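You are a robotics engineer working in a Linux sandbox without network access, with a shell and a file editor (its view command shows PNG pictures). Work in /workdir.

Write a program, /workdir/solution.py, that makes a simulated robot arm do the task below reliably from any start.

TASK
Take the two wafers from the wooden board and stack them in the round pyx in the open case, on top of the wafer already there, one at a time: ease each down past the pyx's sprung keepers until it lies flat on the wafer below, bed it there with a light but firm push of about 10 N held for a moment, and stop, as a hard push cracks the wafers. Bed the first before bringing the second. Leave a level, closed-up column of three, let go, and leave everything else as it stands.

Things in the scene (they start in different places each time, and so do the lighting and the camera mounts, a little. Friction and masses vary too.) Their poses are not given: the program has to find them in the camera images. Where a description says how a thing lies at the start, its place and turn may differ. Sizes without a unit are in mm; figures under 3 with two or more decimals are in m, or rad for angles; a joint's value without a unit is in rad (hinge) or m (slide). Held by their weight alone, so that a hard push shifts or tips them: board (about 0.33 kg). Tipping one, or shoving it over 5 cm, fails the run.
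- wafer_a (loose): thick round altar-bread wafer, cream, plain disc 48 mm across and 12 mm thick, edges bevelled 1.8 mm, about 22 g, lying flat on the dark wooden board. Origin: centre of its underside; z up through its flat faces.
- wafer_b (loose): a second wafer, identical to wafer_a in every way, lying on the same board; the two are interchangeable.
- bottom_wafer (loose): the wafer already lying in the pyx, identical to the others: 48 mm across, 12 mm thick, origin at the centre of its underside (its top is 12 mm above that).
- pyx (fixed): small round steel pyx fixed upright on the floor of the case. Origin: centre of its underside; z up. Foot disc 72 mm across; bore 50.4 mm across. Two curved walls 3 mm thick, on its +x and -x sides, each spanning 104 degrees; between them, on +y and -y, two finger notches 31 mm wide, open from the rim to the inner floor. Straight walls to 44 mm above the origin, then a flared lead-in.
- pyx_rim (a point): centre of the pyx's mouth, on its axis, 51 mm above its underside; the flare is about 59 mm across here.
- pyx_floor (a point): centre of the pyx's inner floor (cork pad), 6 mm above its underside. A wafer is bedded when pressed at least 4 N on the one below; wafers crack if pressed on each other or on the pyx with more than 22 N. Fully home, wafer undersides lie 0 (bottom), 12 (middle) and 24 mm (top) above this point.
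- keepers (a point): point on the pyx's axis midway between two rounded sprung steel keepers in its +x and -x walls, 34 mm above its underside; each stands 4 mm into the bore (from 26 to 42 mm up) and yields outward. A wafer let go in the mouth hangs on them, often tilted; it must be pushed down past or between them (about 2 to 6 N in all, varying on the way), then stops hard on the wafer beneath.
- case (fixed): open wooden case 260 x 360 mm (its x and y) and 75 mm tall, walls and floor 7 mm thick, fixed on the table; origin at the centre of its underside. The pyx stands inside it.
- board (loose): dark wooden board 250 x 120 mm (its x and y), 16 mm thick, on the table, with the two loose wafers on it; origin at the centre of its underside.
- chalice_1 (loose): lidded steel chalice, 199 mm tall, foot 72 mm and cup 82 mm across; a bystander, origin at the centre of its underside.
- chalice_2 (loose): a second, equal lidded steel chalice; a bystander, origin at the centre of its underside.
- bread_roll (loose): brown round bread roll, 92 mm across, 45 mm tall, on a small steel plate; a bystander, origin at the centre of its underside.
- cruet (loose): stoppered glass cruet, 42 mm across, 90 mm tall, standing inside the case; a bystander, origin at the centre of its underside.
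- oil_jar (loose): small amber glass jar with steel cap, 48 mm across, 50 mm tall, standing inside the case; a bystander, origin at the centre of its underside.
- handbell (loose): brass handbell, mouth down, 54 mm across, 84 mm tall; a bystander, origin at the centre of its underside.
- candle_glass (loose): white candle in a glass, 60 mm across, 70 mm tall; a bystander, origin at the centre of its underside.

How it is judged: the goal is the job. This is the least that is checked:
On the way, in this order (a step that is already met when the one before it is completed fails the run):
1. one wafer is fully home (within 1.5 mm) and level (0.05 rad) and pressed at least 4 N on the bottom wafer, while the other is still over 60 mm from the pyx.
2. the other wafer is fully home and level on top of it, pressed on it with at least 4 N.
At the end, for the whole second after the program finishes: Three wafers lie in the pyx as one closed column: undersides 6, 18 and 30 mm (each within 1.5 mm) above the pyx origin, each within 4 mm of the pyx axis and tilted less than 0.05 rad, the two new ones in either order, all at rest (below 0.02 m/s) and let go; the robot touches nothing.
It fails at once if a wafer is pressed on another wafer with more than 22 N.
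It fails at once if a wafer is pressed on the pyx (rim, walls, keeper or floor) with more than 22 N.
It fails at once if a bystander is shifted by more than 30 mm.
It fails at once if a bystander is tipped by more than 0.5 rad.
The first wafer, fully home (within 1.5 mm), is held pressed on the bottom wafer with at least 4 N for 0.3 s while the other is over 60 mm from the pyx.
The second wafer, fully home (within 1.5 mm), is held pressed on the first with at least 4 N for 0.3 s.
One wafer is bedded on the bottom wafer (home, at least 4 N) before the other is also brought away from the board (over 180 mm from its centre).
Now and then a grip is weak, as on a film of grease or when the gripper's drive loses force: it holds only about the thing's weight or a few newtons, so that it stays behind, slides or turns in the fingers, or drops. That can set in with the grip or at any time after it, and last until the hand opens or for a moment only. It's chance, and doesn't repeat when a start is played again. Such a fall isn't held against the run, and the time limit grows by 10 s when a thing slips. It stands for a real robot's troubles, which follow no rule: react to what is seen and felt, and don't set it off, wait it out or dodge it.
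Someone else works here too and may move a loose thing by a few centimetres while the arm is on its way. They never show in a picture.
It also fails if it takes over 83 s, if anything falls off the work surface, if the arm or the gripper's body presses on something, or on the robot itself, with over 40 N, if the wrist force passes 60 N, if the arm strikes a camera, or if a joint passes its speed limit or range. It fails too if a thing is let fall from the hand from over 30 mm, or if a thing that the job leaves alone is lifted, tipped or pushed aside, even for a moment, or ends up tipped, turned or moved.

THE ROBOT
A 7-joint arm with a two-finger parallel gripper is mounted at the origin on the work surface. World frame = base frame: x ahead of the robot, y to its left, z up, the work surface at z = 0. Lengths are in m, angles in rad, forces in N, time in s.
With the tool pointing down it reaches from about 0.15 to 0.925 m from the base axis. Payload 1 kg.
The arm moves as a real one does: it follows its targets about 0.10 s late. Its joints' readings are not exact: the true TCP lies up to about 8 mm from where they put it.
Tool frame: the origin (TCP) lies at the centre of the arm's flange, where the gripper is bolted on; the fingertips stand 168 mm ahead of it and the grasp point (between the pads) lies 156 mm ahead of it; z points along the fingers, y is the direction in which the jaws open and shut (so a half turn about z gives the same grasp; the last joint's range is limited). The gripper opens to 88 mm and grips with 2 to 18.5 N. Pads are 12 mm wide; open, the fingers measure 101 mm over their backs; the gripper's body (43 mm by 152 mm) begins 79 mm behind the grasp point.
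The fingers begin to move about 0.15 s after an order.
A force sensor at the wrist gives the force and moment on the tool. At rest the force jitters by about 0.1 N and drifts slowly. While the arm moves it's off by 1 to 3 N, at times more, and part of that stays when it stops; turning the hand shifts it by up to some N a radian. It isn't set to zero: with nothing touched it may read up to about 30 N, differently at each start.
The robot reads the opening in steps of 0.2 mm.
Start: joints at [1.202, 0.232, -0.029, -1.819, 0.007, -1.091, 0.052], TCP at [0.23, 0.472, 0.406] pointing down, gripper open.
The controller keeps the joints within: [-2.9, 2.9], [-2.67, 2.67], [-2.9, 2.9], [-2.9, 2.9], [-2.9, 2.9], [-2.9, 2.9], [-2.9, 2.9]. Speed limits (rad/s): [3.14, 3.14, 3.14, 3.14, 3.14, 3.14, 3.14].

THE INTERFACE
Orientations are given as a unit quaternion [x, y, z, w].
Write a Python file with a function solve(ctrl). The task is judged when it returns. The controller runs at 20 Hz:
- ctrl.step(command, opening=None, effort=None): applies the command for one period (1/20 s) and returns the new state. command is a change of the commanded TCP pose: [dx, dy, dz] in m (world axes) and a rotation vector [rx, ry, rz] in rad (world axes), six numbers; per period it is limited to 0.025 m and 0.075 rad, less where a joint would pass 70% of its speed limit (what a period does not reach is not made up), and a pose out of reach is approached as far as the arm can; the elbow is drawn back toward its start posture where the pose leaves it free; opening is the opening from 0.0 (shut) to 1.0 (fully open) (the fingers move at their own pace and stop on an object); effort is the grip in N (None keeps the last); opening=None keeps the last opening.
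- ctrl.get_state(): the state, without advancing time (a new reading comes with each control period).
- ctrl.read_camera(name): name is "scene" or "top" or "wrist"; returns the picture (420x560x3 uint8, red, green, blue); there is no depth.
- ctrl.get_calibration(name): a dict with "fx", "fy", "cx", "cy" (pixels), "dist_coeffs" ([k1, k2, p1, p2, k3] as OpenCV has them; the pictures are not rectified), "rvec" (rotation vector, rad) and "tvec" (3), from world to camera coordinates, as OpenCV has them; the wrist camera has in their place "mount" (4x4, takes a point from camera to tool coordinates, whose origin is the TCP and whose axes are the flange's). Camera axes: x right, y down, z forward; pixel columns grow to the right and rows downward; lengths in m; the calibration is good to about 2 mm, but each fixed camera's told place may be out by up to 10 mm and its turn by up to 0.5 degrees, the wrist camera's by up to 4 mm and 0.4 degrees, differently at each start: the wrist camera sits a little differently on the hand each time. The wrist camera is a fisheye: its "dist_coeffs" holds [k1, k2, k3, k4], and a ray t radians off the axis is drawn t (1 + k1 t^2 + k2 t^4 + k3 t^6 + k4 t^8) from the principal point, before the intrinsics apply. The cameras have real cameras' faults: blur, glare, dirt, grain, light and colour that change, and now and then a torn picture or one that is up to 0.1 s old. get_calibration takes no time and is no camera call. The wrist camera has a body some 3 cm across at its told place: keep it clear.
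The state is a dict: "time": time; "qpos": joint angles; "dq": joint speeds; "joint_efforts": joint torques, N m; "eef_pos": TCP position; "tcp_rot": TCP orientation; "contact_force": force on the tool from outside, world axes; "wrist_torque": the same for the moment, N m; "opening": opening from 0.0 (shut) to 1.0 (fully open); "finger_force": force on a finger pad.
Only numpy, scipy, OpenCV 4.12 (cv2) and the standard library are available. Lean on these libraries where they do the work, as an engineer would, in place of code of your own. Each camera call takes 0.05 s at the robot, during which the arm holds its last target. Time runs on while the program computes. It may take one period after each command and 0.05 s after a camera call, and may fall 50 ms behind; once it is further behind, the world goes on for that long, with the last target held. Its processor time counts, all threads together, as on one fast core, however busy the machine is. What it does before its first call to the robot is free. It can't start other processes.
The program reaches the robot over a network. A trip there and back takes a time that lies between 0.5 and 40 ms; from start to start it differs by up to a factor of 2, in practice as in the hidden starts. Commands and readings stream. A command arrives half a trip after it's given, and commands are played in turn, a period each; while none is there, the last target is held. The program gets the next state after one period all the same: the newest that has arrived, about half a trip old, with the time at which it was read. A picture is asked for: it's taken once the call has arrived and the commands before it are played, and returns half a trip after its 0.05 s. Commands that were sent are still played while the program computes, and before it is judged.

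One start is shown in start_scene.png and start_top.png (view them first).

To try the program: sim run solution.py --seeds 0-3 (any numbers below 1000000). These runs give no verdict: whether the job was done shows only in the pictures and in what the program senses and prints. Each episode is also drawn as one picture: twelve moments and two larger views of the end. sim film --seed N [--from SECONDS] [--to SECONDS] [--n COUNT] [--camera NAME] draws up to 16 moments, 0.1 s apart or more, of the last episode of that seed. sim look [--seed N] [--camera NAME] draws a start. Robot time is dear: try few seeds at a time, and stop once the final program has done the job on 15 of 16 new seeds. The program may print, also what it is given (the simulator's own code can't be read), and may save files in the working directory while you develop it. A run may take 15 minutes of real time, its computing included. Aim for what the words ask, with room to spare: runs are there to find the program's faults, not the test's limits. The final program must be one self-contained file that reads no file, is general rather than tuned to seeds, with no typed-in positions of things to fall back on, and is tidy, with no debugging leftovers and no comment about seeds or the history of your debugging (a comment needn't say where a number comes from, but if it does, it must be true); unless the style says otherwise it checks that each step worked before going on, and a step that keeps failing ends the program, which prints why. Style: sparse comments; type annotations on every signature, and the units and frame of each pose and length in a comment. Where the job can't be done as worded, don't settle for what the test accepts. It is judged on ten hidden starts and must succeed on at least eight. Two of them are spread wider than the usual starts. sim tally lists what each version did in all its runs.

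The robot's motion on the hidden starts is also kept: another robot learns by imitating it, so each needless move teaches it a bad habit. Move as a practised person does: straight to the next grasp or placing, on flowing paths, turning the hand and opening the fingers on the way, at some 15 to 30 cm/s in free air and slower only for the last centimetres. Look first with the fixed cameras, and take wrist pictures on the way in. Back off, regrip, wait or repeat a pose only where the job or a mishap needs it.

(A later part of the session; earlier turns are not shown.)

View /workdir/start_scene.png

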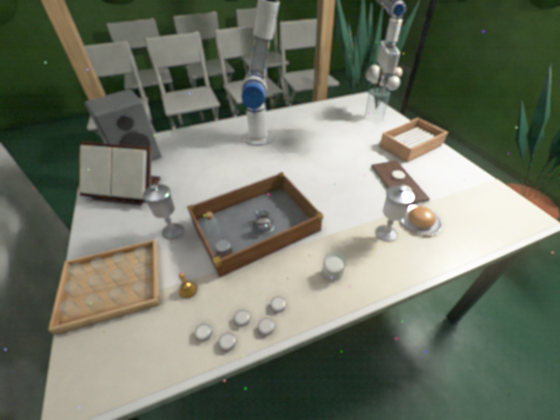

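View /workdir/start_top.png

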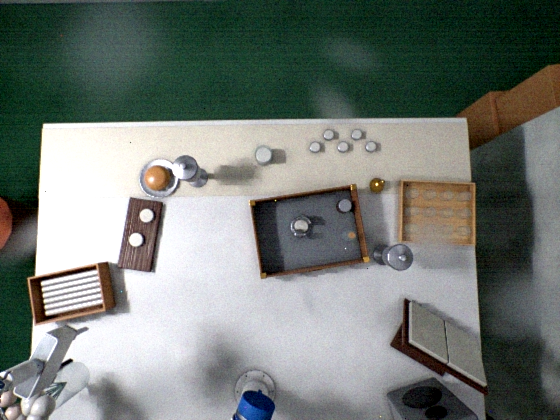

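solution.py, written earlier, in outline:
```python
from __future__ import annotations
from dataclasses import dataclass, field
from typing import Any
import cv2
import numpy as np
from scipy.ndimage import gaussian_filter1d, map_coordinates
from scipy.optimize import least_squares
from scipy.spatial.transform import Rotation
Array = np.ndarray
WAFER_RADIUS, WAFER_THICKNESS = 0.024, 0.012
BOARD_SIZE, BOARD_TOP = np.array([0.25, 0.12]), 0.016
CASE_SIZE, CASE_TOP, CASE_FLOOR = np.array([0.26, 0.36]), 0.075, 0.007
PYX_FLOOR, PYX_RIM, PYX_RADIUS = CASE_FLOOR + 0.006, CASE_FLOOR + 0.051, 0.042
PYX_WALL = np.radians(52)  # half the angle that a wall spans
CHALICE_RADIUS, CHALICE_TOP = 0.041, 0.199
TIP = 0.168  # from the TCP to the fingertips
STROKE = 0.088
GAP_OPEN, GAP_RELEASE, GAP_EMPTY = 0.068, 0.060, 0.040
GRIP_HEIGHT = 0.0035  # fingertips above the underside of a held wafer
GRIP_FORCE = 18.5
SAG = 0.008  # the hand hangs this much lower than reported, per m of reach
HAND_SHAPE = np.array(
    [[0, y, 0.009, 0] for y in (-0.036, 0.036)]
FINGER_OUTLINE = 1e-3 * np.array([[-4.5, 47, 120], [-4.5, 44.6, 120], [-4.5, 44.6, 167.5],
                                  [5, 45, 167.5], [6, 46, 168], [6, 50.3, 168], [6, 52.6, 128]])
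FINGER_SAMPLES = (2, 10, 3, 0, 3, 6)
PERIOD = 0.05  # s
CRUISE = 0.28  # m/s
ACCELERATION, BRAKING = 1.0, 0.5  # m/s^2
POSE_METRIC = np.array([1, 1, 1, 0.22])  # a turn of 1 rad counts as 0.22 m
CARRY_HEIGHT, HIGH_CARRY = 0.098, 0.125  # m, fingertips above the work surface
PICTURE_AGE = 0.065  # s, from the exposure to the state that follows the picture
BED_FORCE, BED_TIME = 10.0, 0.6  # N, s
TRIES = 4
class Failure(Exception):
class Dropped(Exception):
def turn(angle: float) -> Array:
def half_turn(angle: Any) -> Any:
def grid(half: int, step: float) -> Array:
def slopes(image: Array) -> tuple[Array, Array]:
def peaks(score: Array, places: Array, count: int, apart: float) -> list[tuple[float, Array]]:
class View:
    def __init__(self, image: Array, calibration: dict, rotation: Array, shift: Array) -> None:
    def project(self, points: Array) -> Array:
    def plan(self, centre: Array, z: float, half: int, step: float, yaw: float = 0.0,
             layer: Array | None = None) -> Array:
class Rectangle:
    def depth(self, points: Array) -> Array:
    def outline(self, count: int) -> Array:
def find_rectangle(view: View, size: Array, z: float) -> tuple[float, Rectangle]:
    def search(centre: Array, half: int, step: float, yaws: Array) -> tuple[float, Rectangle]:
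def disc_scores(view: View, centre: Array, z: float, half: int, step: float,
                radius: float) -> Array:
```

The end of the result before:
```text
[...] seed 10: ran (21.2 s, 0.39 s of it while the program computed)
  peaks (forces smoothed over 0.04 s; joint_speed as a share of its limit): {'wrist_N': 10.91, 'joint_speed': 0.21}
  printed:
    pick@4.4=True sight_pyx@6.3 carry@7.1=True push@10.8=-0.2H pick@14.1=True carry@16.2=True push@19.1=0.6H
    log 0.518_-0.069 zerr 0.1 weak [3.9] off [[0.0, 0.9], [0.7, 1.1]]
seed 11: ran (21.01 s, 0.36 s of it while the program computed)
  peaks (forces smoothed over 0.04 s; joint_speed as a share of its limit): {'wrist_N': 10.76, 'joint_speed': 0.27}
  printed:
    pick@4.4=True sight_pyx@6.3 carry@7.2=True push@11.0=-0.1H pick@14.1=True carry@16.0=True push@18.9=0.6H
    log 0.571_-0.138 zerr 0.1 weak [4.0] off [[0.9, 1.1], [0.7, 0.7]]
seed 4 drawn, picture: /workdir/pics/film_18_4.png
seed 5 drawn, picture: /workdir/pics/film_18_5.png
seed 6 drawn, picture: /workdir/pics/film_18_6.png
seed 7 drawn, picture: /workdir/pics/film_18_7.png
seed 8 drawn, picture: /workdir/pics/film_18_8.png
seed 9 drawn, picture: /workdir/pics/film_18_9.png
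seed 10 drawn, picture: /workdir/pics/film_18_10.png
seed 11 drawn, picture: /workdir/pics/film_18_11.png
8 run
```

```bash
cd /workdir; cat > off.py <<'E'
from solution import *
import solution as S
import pickle,glob,sys
np.set_printoptions(linewidth=200,suppress=True,precision=2)
class C:
    def __init__(s,d): s.d=d
    def get_state(s): return s.st
    def get_calibration(s,n): return s.d['cal'][n]
    def read_camera(s,n): return s.im
def mk(d,p):
    c=C(d); c.st=p['s1']; c.im=p['im']; a=Arm(c); a.history=list(p['hist']); a.mount_error=d['mount']
    return a,(a.wrist_view() if p['n']=='wrist' else a.fixed_view(p['n']))
def load(pat='logs/*.pkl'): return [(f,pickle.load(open(f,'rb'))) for f in sorted(glob.glob(pat))]
E
cat > e1.py <<'E'
from off import *
rows=[];T=[]
for f,d in load():
    ev=[e for e in d['ev'] if e['name']=='sight_pyx'][0]; P=[p for p in d['pics'] if p['phase']=='sight_pyx'][:3]
    g=P[0]['pyx'];ss=[];I=[]
    for p in P:
        a,v=mk(d,p); s=PyxSight(v,a.hand_mask(v),g,.007+p['dz'],.012 if ss else .026); g=s.centre; ss.append(s)
    Y=PyxSight.YAWS; tot=sum(s.scores for s in ss); y=Y[tot.argmax()]; far=abs(half_turn(Y-y))>.3
    print(f[5:-4],'rel %.2f'%half_turn(y-d['case'][1]),'tot %.0f/%.0f'%(tot.max(),tot[far].max()),[ '%.0f/%.0f'%(s.scores[~far].max(),s.scores[far].max()) for s in ss],'top',(P[0]['pyx']-ev['pyx'])*1e3,[((s.match(ev['pyx'],y,12,.0005)[1]-ev['pyx'])*1e3) for s in ss], 'trip %.0f'%((P[0]['s1']['time']-P[0]['s0']['time']-.05)*1e3))
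    for p,s in zip(P,ss):
        e=s.match(ev['pyx'],y,12,.0005)[1]-ev['pyx']; vel=(p['hist'][-1]['eef_pos']-p['hist'][-2]['eef_pos'])[:2]/.05
        if np.linalg.norm(vel)>.08: T.append(((p['s1']['time']-p['s0']['time']-.05)*1e3,e@vel/(vel@vel)*1e3))
    a,v=mk(d,P[-1]); pl=v.plan(ev['pyx'],.007+.045+P[-1]['dz'],150,.0004,ev['yaw']); lo,hi=np.percentile(pl,[1,85]); rows.append(np.clip((pl-lo)/(hi-lo)*230,0,255).astype(np.uint8))
print(np.array(sorted(T)).T.round(0))
while len(rows)%6: rows.append(rows[0]*0)
cv2.imwrite('v0.png',np.vstack([np.hstack(rows[k:k+6]) for k in range(0,len(rows),6)]))
E
python3 e1.py
cat > e2.py <<'E'
from off import *
I=[]
for f,d in load():
    V=[mk(d,[p for p in d['pics'] if p['n']==n][0])[1] for n in('top','scene')]
    b=Rectangle(*d['board'],BOARD_SIZE);k=Rectangle(*d['case'],CASE_SIZE)
    op=S.peaks
    def pk(s,p,c,a): r=op(s,p,4,a); print(f[5:-4],[(round(x,2),q.round(2).tolist()) for x,q in r]); return r[:c]
    S.peaks=pk; ch=find_chalices(V,[b,k]); S.peaks=op
    for v,sl in zip(V,(np.s_[110:330,120:450],np.s_[110:330,120:450])):
        im=v.image[:,:,::-1].copy()
        for c in ch:
            for r,z in((.036,.004),(.041,.165)):
                a=np.linspace(0,6.28,12)
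                for u in v.project(np.c_[c[0]+r*np.cos(a),c[1]+r*np.sin(a),a*0+z]): cv2.circle(im,tuple(u.round().astype(int)),0,(0,0,255))
        I.append(im[sl])
while len(I)%6: I.append(I[0]*0)
cv2.imwrite('v1.png',np.vstack([np.hstack(I[k:k+6]) for k in range(0,len(I),6)]))
E
python3 e2.py
```

View /workdir/v0.png

View /workdir/v1.png

```text
0.445_-0.119 rel -0.47 tot 726/549 ['247/179', '231/188', '249/210'] top [8.  4.4] [array([-0.5,  2. ]), array([0., 0.]), array([0., 0.])] trip 17
0.449_-0.038 rel -0.06 tot 546/418 ['212/179', '179/156', '156/103'] top [-21.6  14. ] [array([1. , 4.5]), array([0.5, 0.5]), array([0., 0.])] trip 8
0.463_-0.259 rel 0.54 tot 612/542 ['226/204', '198/186', '192/155'] top [6.8 8. ] [array([0.5, 3. ]), array([-0.5,  1. ]), array([0., 0.])] trip 8
0.487_-0.042 rel -0.57 tot 683/538 ['226/223', '237/178', '220/154'] top [-2.   6.4] [array([-1.,  4.]), array([-0.5,  1.5]), array([0., 0.])] trip 17
0.514_-0.180 rel 0.28 tot 684/507 ['233/175', '245/199', '206/151'] top [-2.   0.4] [array([ 1. , -1.5]), array([-1. , -0.5]), array([-0.5,  0.5])] trip 17
0.518_-0.069 rel 0.29 tot 550/446 ['191/152', '189/152', '193/145'] top [-2.  4.] [array([-1.,  1.]), array([0.5, 0. ]), array([-0.5,  0. ])] trip 8
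0.543_-0.100 rel -0.12 tot 548/425 ['160/113', '194/180', '205/150'] top [1.6 1.6] [array([-3.5,  3. ]), array([-1.,  0.]), array([0., 0.])] trip 17
0.561_-0.019 rel -0.35 tot 634/544 ['207/218', '210/179', '221/192'] top [-4.8  4.8] [array([-1. ,  0.5]), array([0.5, 2. ]), array([0.5, 0. ])] trip 17
0.568_-0.109 rel -0.22 tot 501/390 ['175/138', '152/135', '174/129'] top [-2.8  0.8] [array([-1. ,  4.5]), array([0., 2.]), array([0., 0.])] trip 8
0.571_-0.138 rel -0.46 tot 715/540 ['245/219', '219/189', '250/171'] top [-9.6  3.2] [array([-1.5, -1. ]), array([0., 0.]), array([0., 0.])] trip 17
0.598_-0.227 rel -0.42 tot 668/538 ['209/181', '235/207', '223/204'] top [ 1.6 -2. ] [array([-1., -1.]), array([0.5, 1. ]), array([0., 0.])] trip 17
0.611_-0.209 rel 0.21 tot 696/514 ['220/166', '231/203', '244/181'] top [7.2 5.6] [array([-0.5, -0.5]), array([-0.5,  1. ]), array([0., 0.])] trip 8
[[  8.   8.   8.   8.   8.   8.   8.   8.   8.   8.  17.  17.  17.  17.  17.  17.  17.  17.  17.  17.  17.  17.  17.  17.  17.]
 [-16. -16. -13. -10.  -8.  -4.   1. -13. -11.  -4.   0.  -6.  -2.   2. -15. -14.  -7.  -6.  -2.   0.   0.   0.   2.   3.   6.]]
0.445_-0.119 [(2.53, [0.49, -0.41]), (2.03, [0.76, 0.21]), (1.28, [0.74, 0.31]), (1.22, [0.0, 0.0])]
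0.449_-0.038 [(2.08, [0.55, -0.43]), (1.91, [0.71, 0.19]), (1.32, [0.75, 0.36]), (1.21, [-0.04, -0.53])]
0.463_-0.259 [(2.39, [0.37, -0.53]), (1.65, [0.77, 0.2]), (1.13, [-0.02, -0.54]), (1.13, [0.74, 0.09])]
0.487_-0.042 [(2.26, [0.5, -0.42]), (2.2, [0.78, 0.13]), (1.24, [0.7, -0.44]), (1.24, [0.8, -0.06])]
0.514_-0.180 [(2.21, [0.74, 0.14]), (2.08, [0.5, -0.43]), (1.58, [0.74, -0.03]), (1.23, [0.84, -0.42])]
0.518_-0.069 [(2.06, [0.78, 0.19]), (2.03, [0.54, -0.43]), (1.32, [-0.01, 0.01]), (1.23, [0.72, 0.29])]
0.543_-0.100 [(2.03, [0.8, 0.18]), (1.98, [0.52, -0.44]), (1.15, [0.84, -0.43]), (1.11, [-0.04, -0.54])]
0.561_-0.019 [(2.19, [0.53, -0.43]), (2.05, [0.78, 0.16]), (1.29, [0.66, -0.44]), (1.21, [0.83, -0.43])]
0.568_-0.109 [(1.86, [0.8, 0.18]), (1.54, [0.48, -0.44]), (1.25, [0.69, -0.45]), (1.15, [-0.04, -0.55])]
0.571_-0.138 [(1.99, [0.48, -0.43]), (1.3, [0.72, 0.14]), (1.22, [0.7, -0.46]), (1.2, [0.66, 0.08])]
0.598_-0.227 [(2.25, [0.4, -0.46]), (2.03, [0.73, 0.21]), (1.42, [-0.0, -0.0]), (1.3, [0.74, 0.3])]
0.611_-0.209 [(2.08, [0.78, 0.19]), (1.84, [0.5, -0.44]), (1.21, [0.78, -0.51]), (1.18, [0.72, 0.29])]
```

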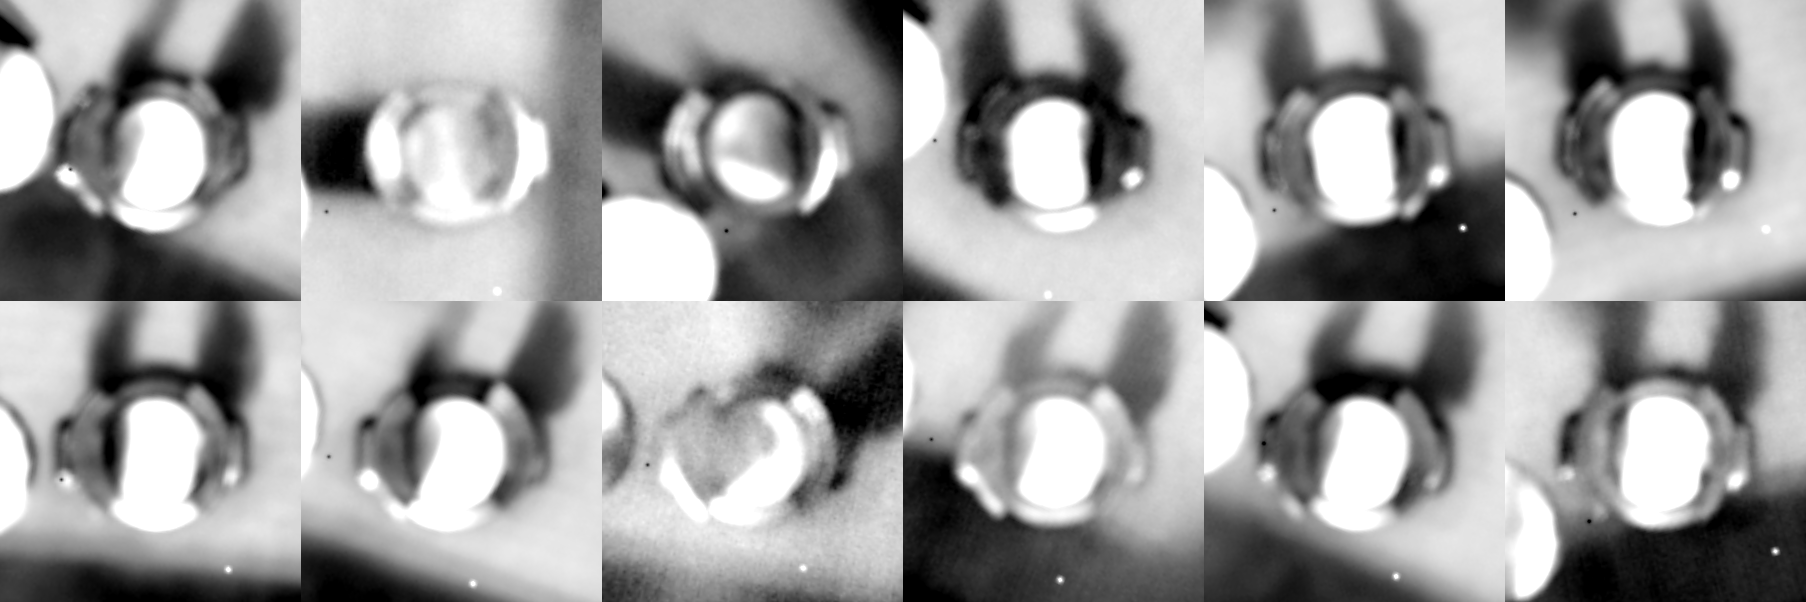

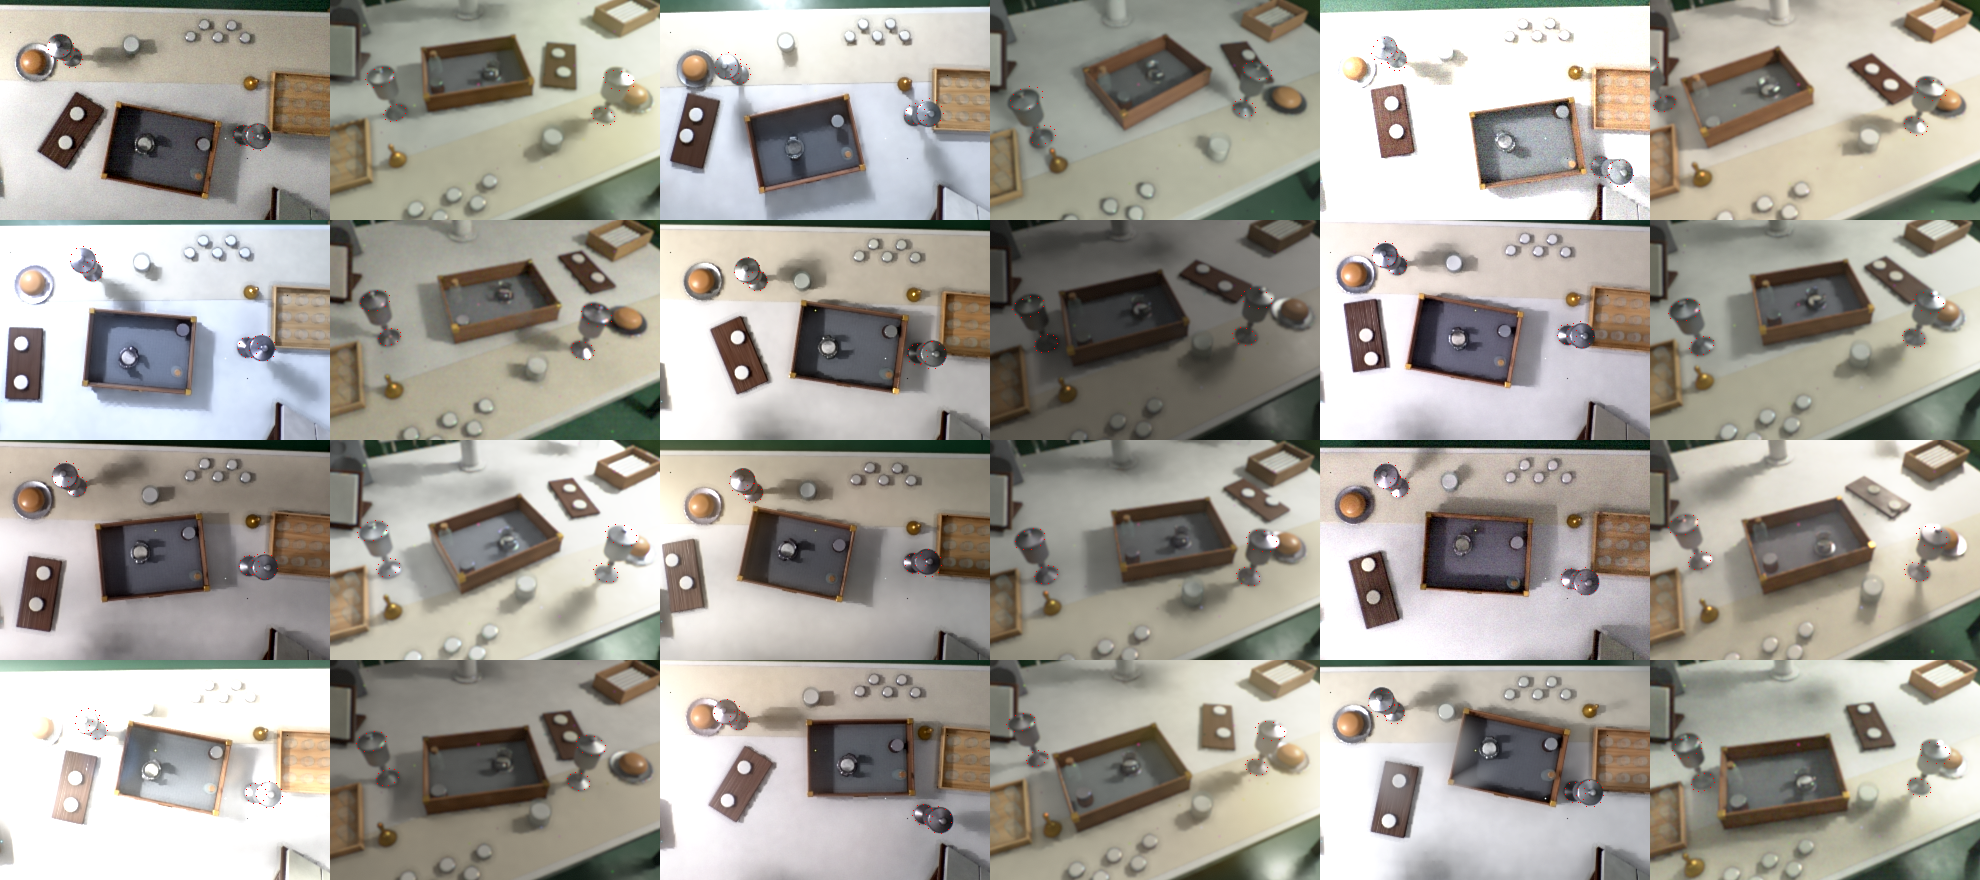

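```bash
cd /workdir; cat > e3.py <<'E'
from off import *
n=len(PyxSight.WEIGHTS)//2
G=np.tile(np.concatenate([[0]*16,[1]*20,[2]*12,[3]*5,[4]*3]+[[5]*4+[6]*3+[7]*6]*2),2); assert len(G)==2*n
data=[]
for f,d in load():
    ev=[e for e in d['ev'] if e['name']=='sight_pyx'][0]; P=[p for p in d['pics'] if p['phase']=='sight_pyx'][:3]
    ss=[]
    for p in P:
        a,v=mk(d,p); ss.append(PyxSight(v,a.hand_mask(v),ev['pyx'],.007+p['dz'],.008))
    data.append((ev['yaw'],ss))
Y=PyxSight.YAWS
def ev(w):
    PyxSight.WEIGHTS=np.array(w,float)[G]; out=[];one=[]
    for y,ss in data:
        far=abs(half_turn(Y-y))>.3; T=np.array([[s.match(s.centre,yy,2,.001)[0] for yy in Y] for s in ss])
        m=lambda t:(t[~far].max()-t[far].max())/t.std()
        out.append(m(T.sum(0))); one+=[m(t) for t in T]
    return 'sum min %.2f mean %.2f  single min %.2f q10 %.2f mean %.2f'%(min(out),np.mean(out),min(one),np.percentile(one,10),np.mean(one))
b=[1,1,1,1.5,1,1,1,1]
print(ev(b))
for k in range(8):
    for m in (0,.5,2):
        w=list(b);w[k]*=m; print(k,m,ev(w))
E
python3 e3.py
```

```text
sum min 1.07 mean 1.94  single min -0.39 q10 0.78 mean 1.50
0 0 sum min 0.77 mean 1.95  single min -0.48 q10 0.40 mean 1.33
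0 0.5 sum min 0.95 mean 1.99  single min -0.44 q10 0.66 mean 1.47
0 2 sum min 1.04 mean 1.77  single min -0.26 q10 0.39 mean 1.38
1 0 sum min 1.05 mean 1.98  single min -0.28 q10 0.62 mean 1.52
1 0.5 sum min 1.05 mean 1.98  single min 0.08 q10 0.89 mean 1.56
1 2 sum min 0.81 mean 1.54  single min -0.42 q10 0.31 mean 1.21
2 0 sum min 0.62 mean 1.51  single min -0.59 q10 0.04 mean 1.25
2 0.5 sum min 1.13 mean 1.81  single min -0.45 q10 0.51 mean 1.50
2 2 sum min 0.76 mean 1.77  single min -0.95 q10 -0.03 mean 1.11
3 0 sum min 0.86 mean 1.72  single min -1.28 q10 -0.49 mean 0.80
3 0.5 sum min 1.09 mean 1.93  single min -0.47 q10 0.53 mean 1.30
3 2 sum min 0.93 mean 1.82  single min 0.10 q10 0.54 mean 1.53
4 0 sum min 1.11 mean 1.97  single min 0.03 q10 0.78 mean 1.58
4 0.5 sum min 1.08 mean 1.96  single min -0.19 q10 0.83 mean 1.55
4 2 sum min 0.99 mean 1.88  single min -0.51 q10 0.57 mean 1.35
5 0 sum min 1.04 mean 1.84  single min -0.31 q10 0.57 mean 1.45
5 0.5 sum min 1.05 mean 1.89  single min -0.35 q10 0.70 mean 1.48
5 2 sum min 1.09 mean 2.00  single min -0.19 q10 0.77 mean 1.53
6 0 sum min 0.76 mean 1.66  single min -0.43 q10 0.29 mean 1.25
6 0.5 sum min 0.91 mean 1.83  single min -0.41 q10 0.60 mean 1.40
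6 2 sum min 1.29 mean 2.09  single min -0.36 q10 0.95 mean 1.62
7 0 sum min 1.12 mean 1.73  single min -0.12 q10 0.51 mean 1.33
7 0.5 sum min 1.11 mean 1.87  single min -0.26 q10 0.69 mean 1.44
7 2 sum min 0.97 mean 2.01  single min -0.49 q10 0.69 mean 1.54
```

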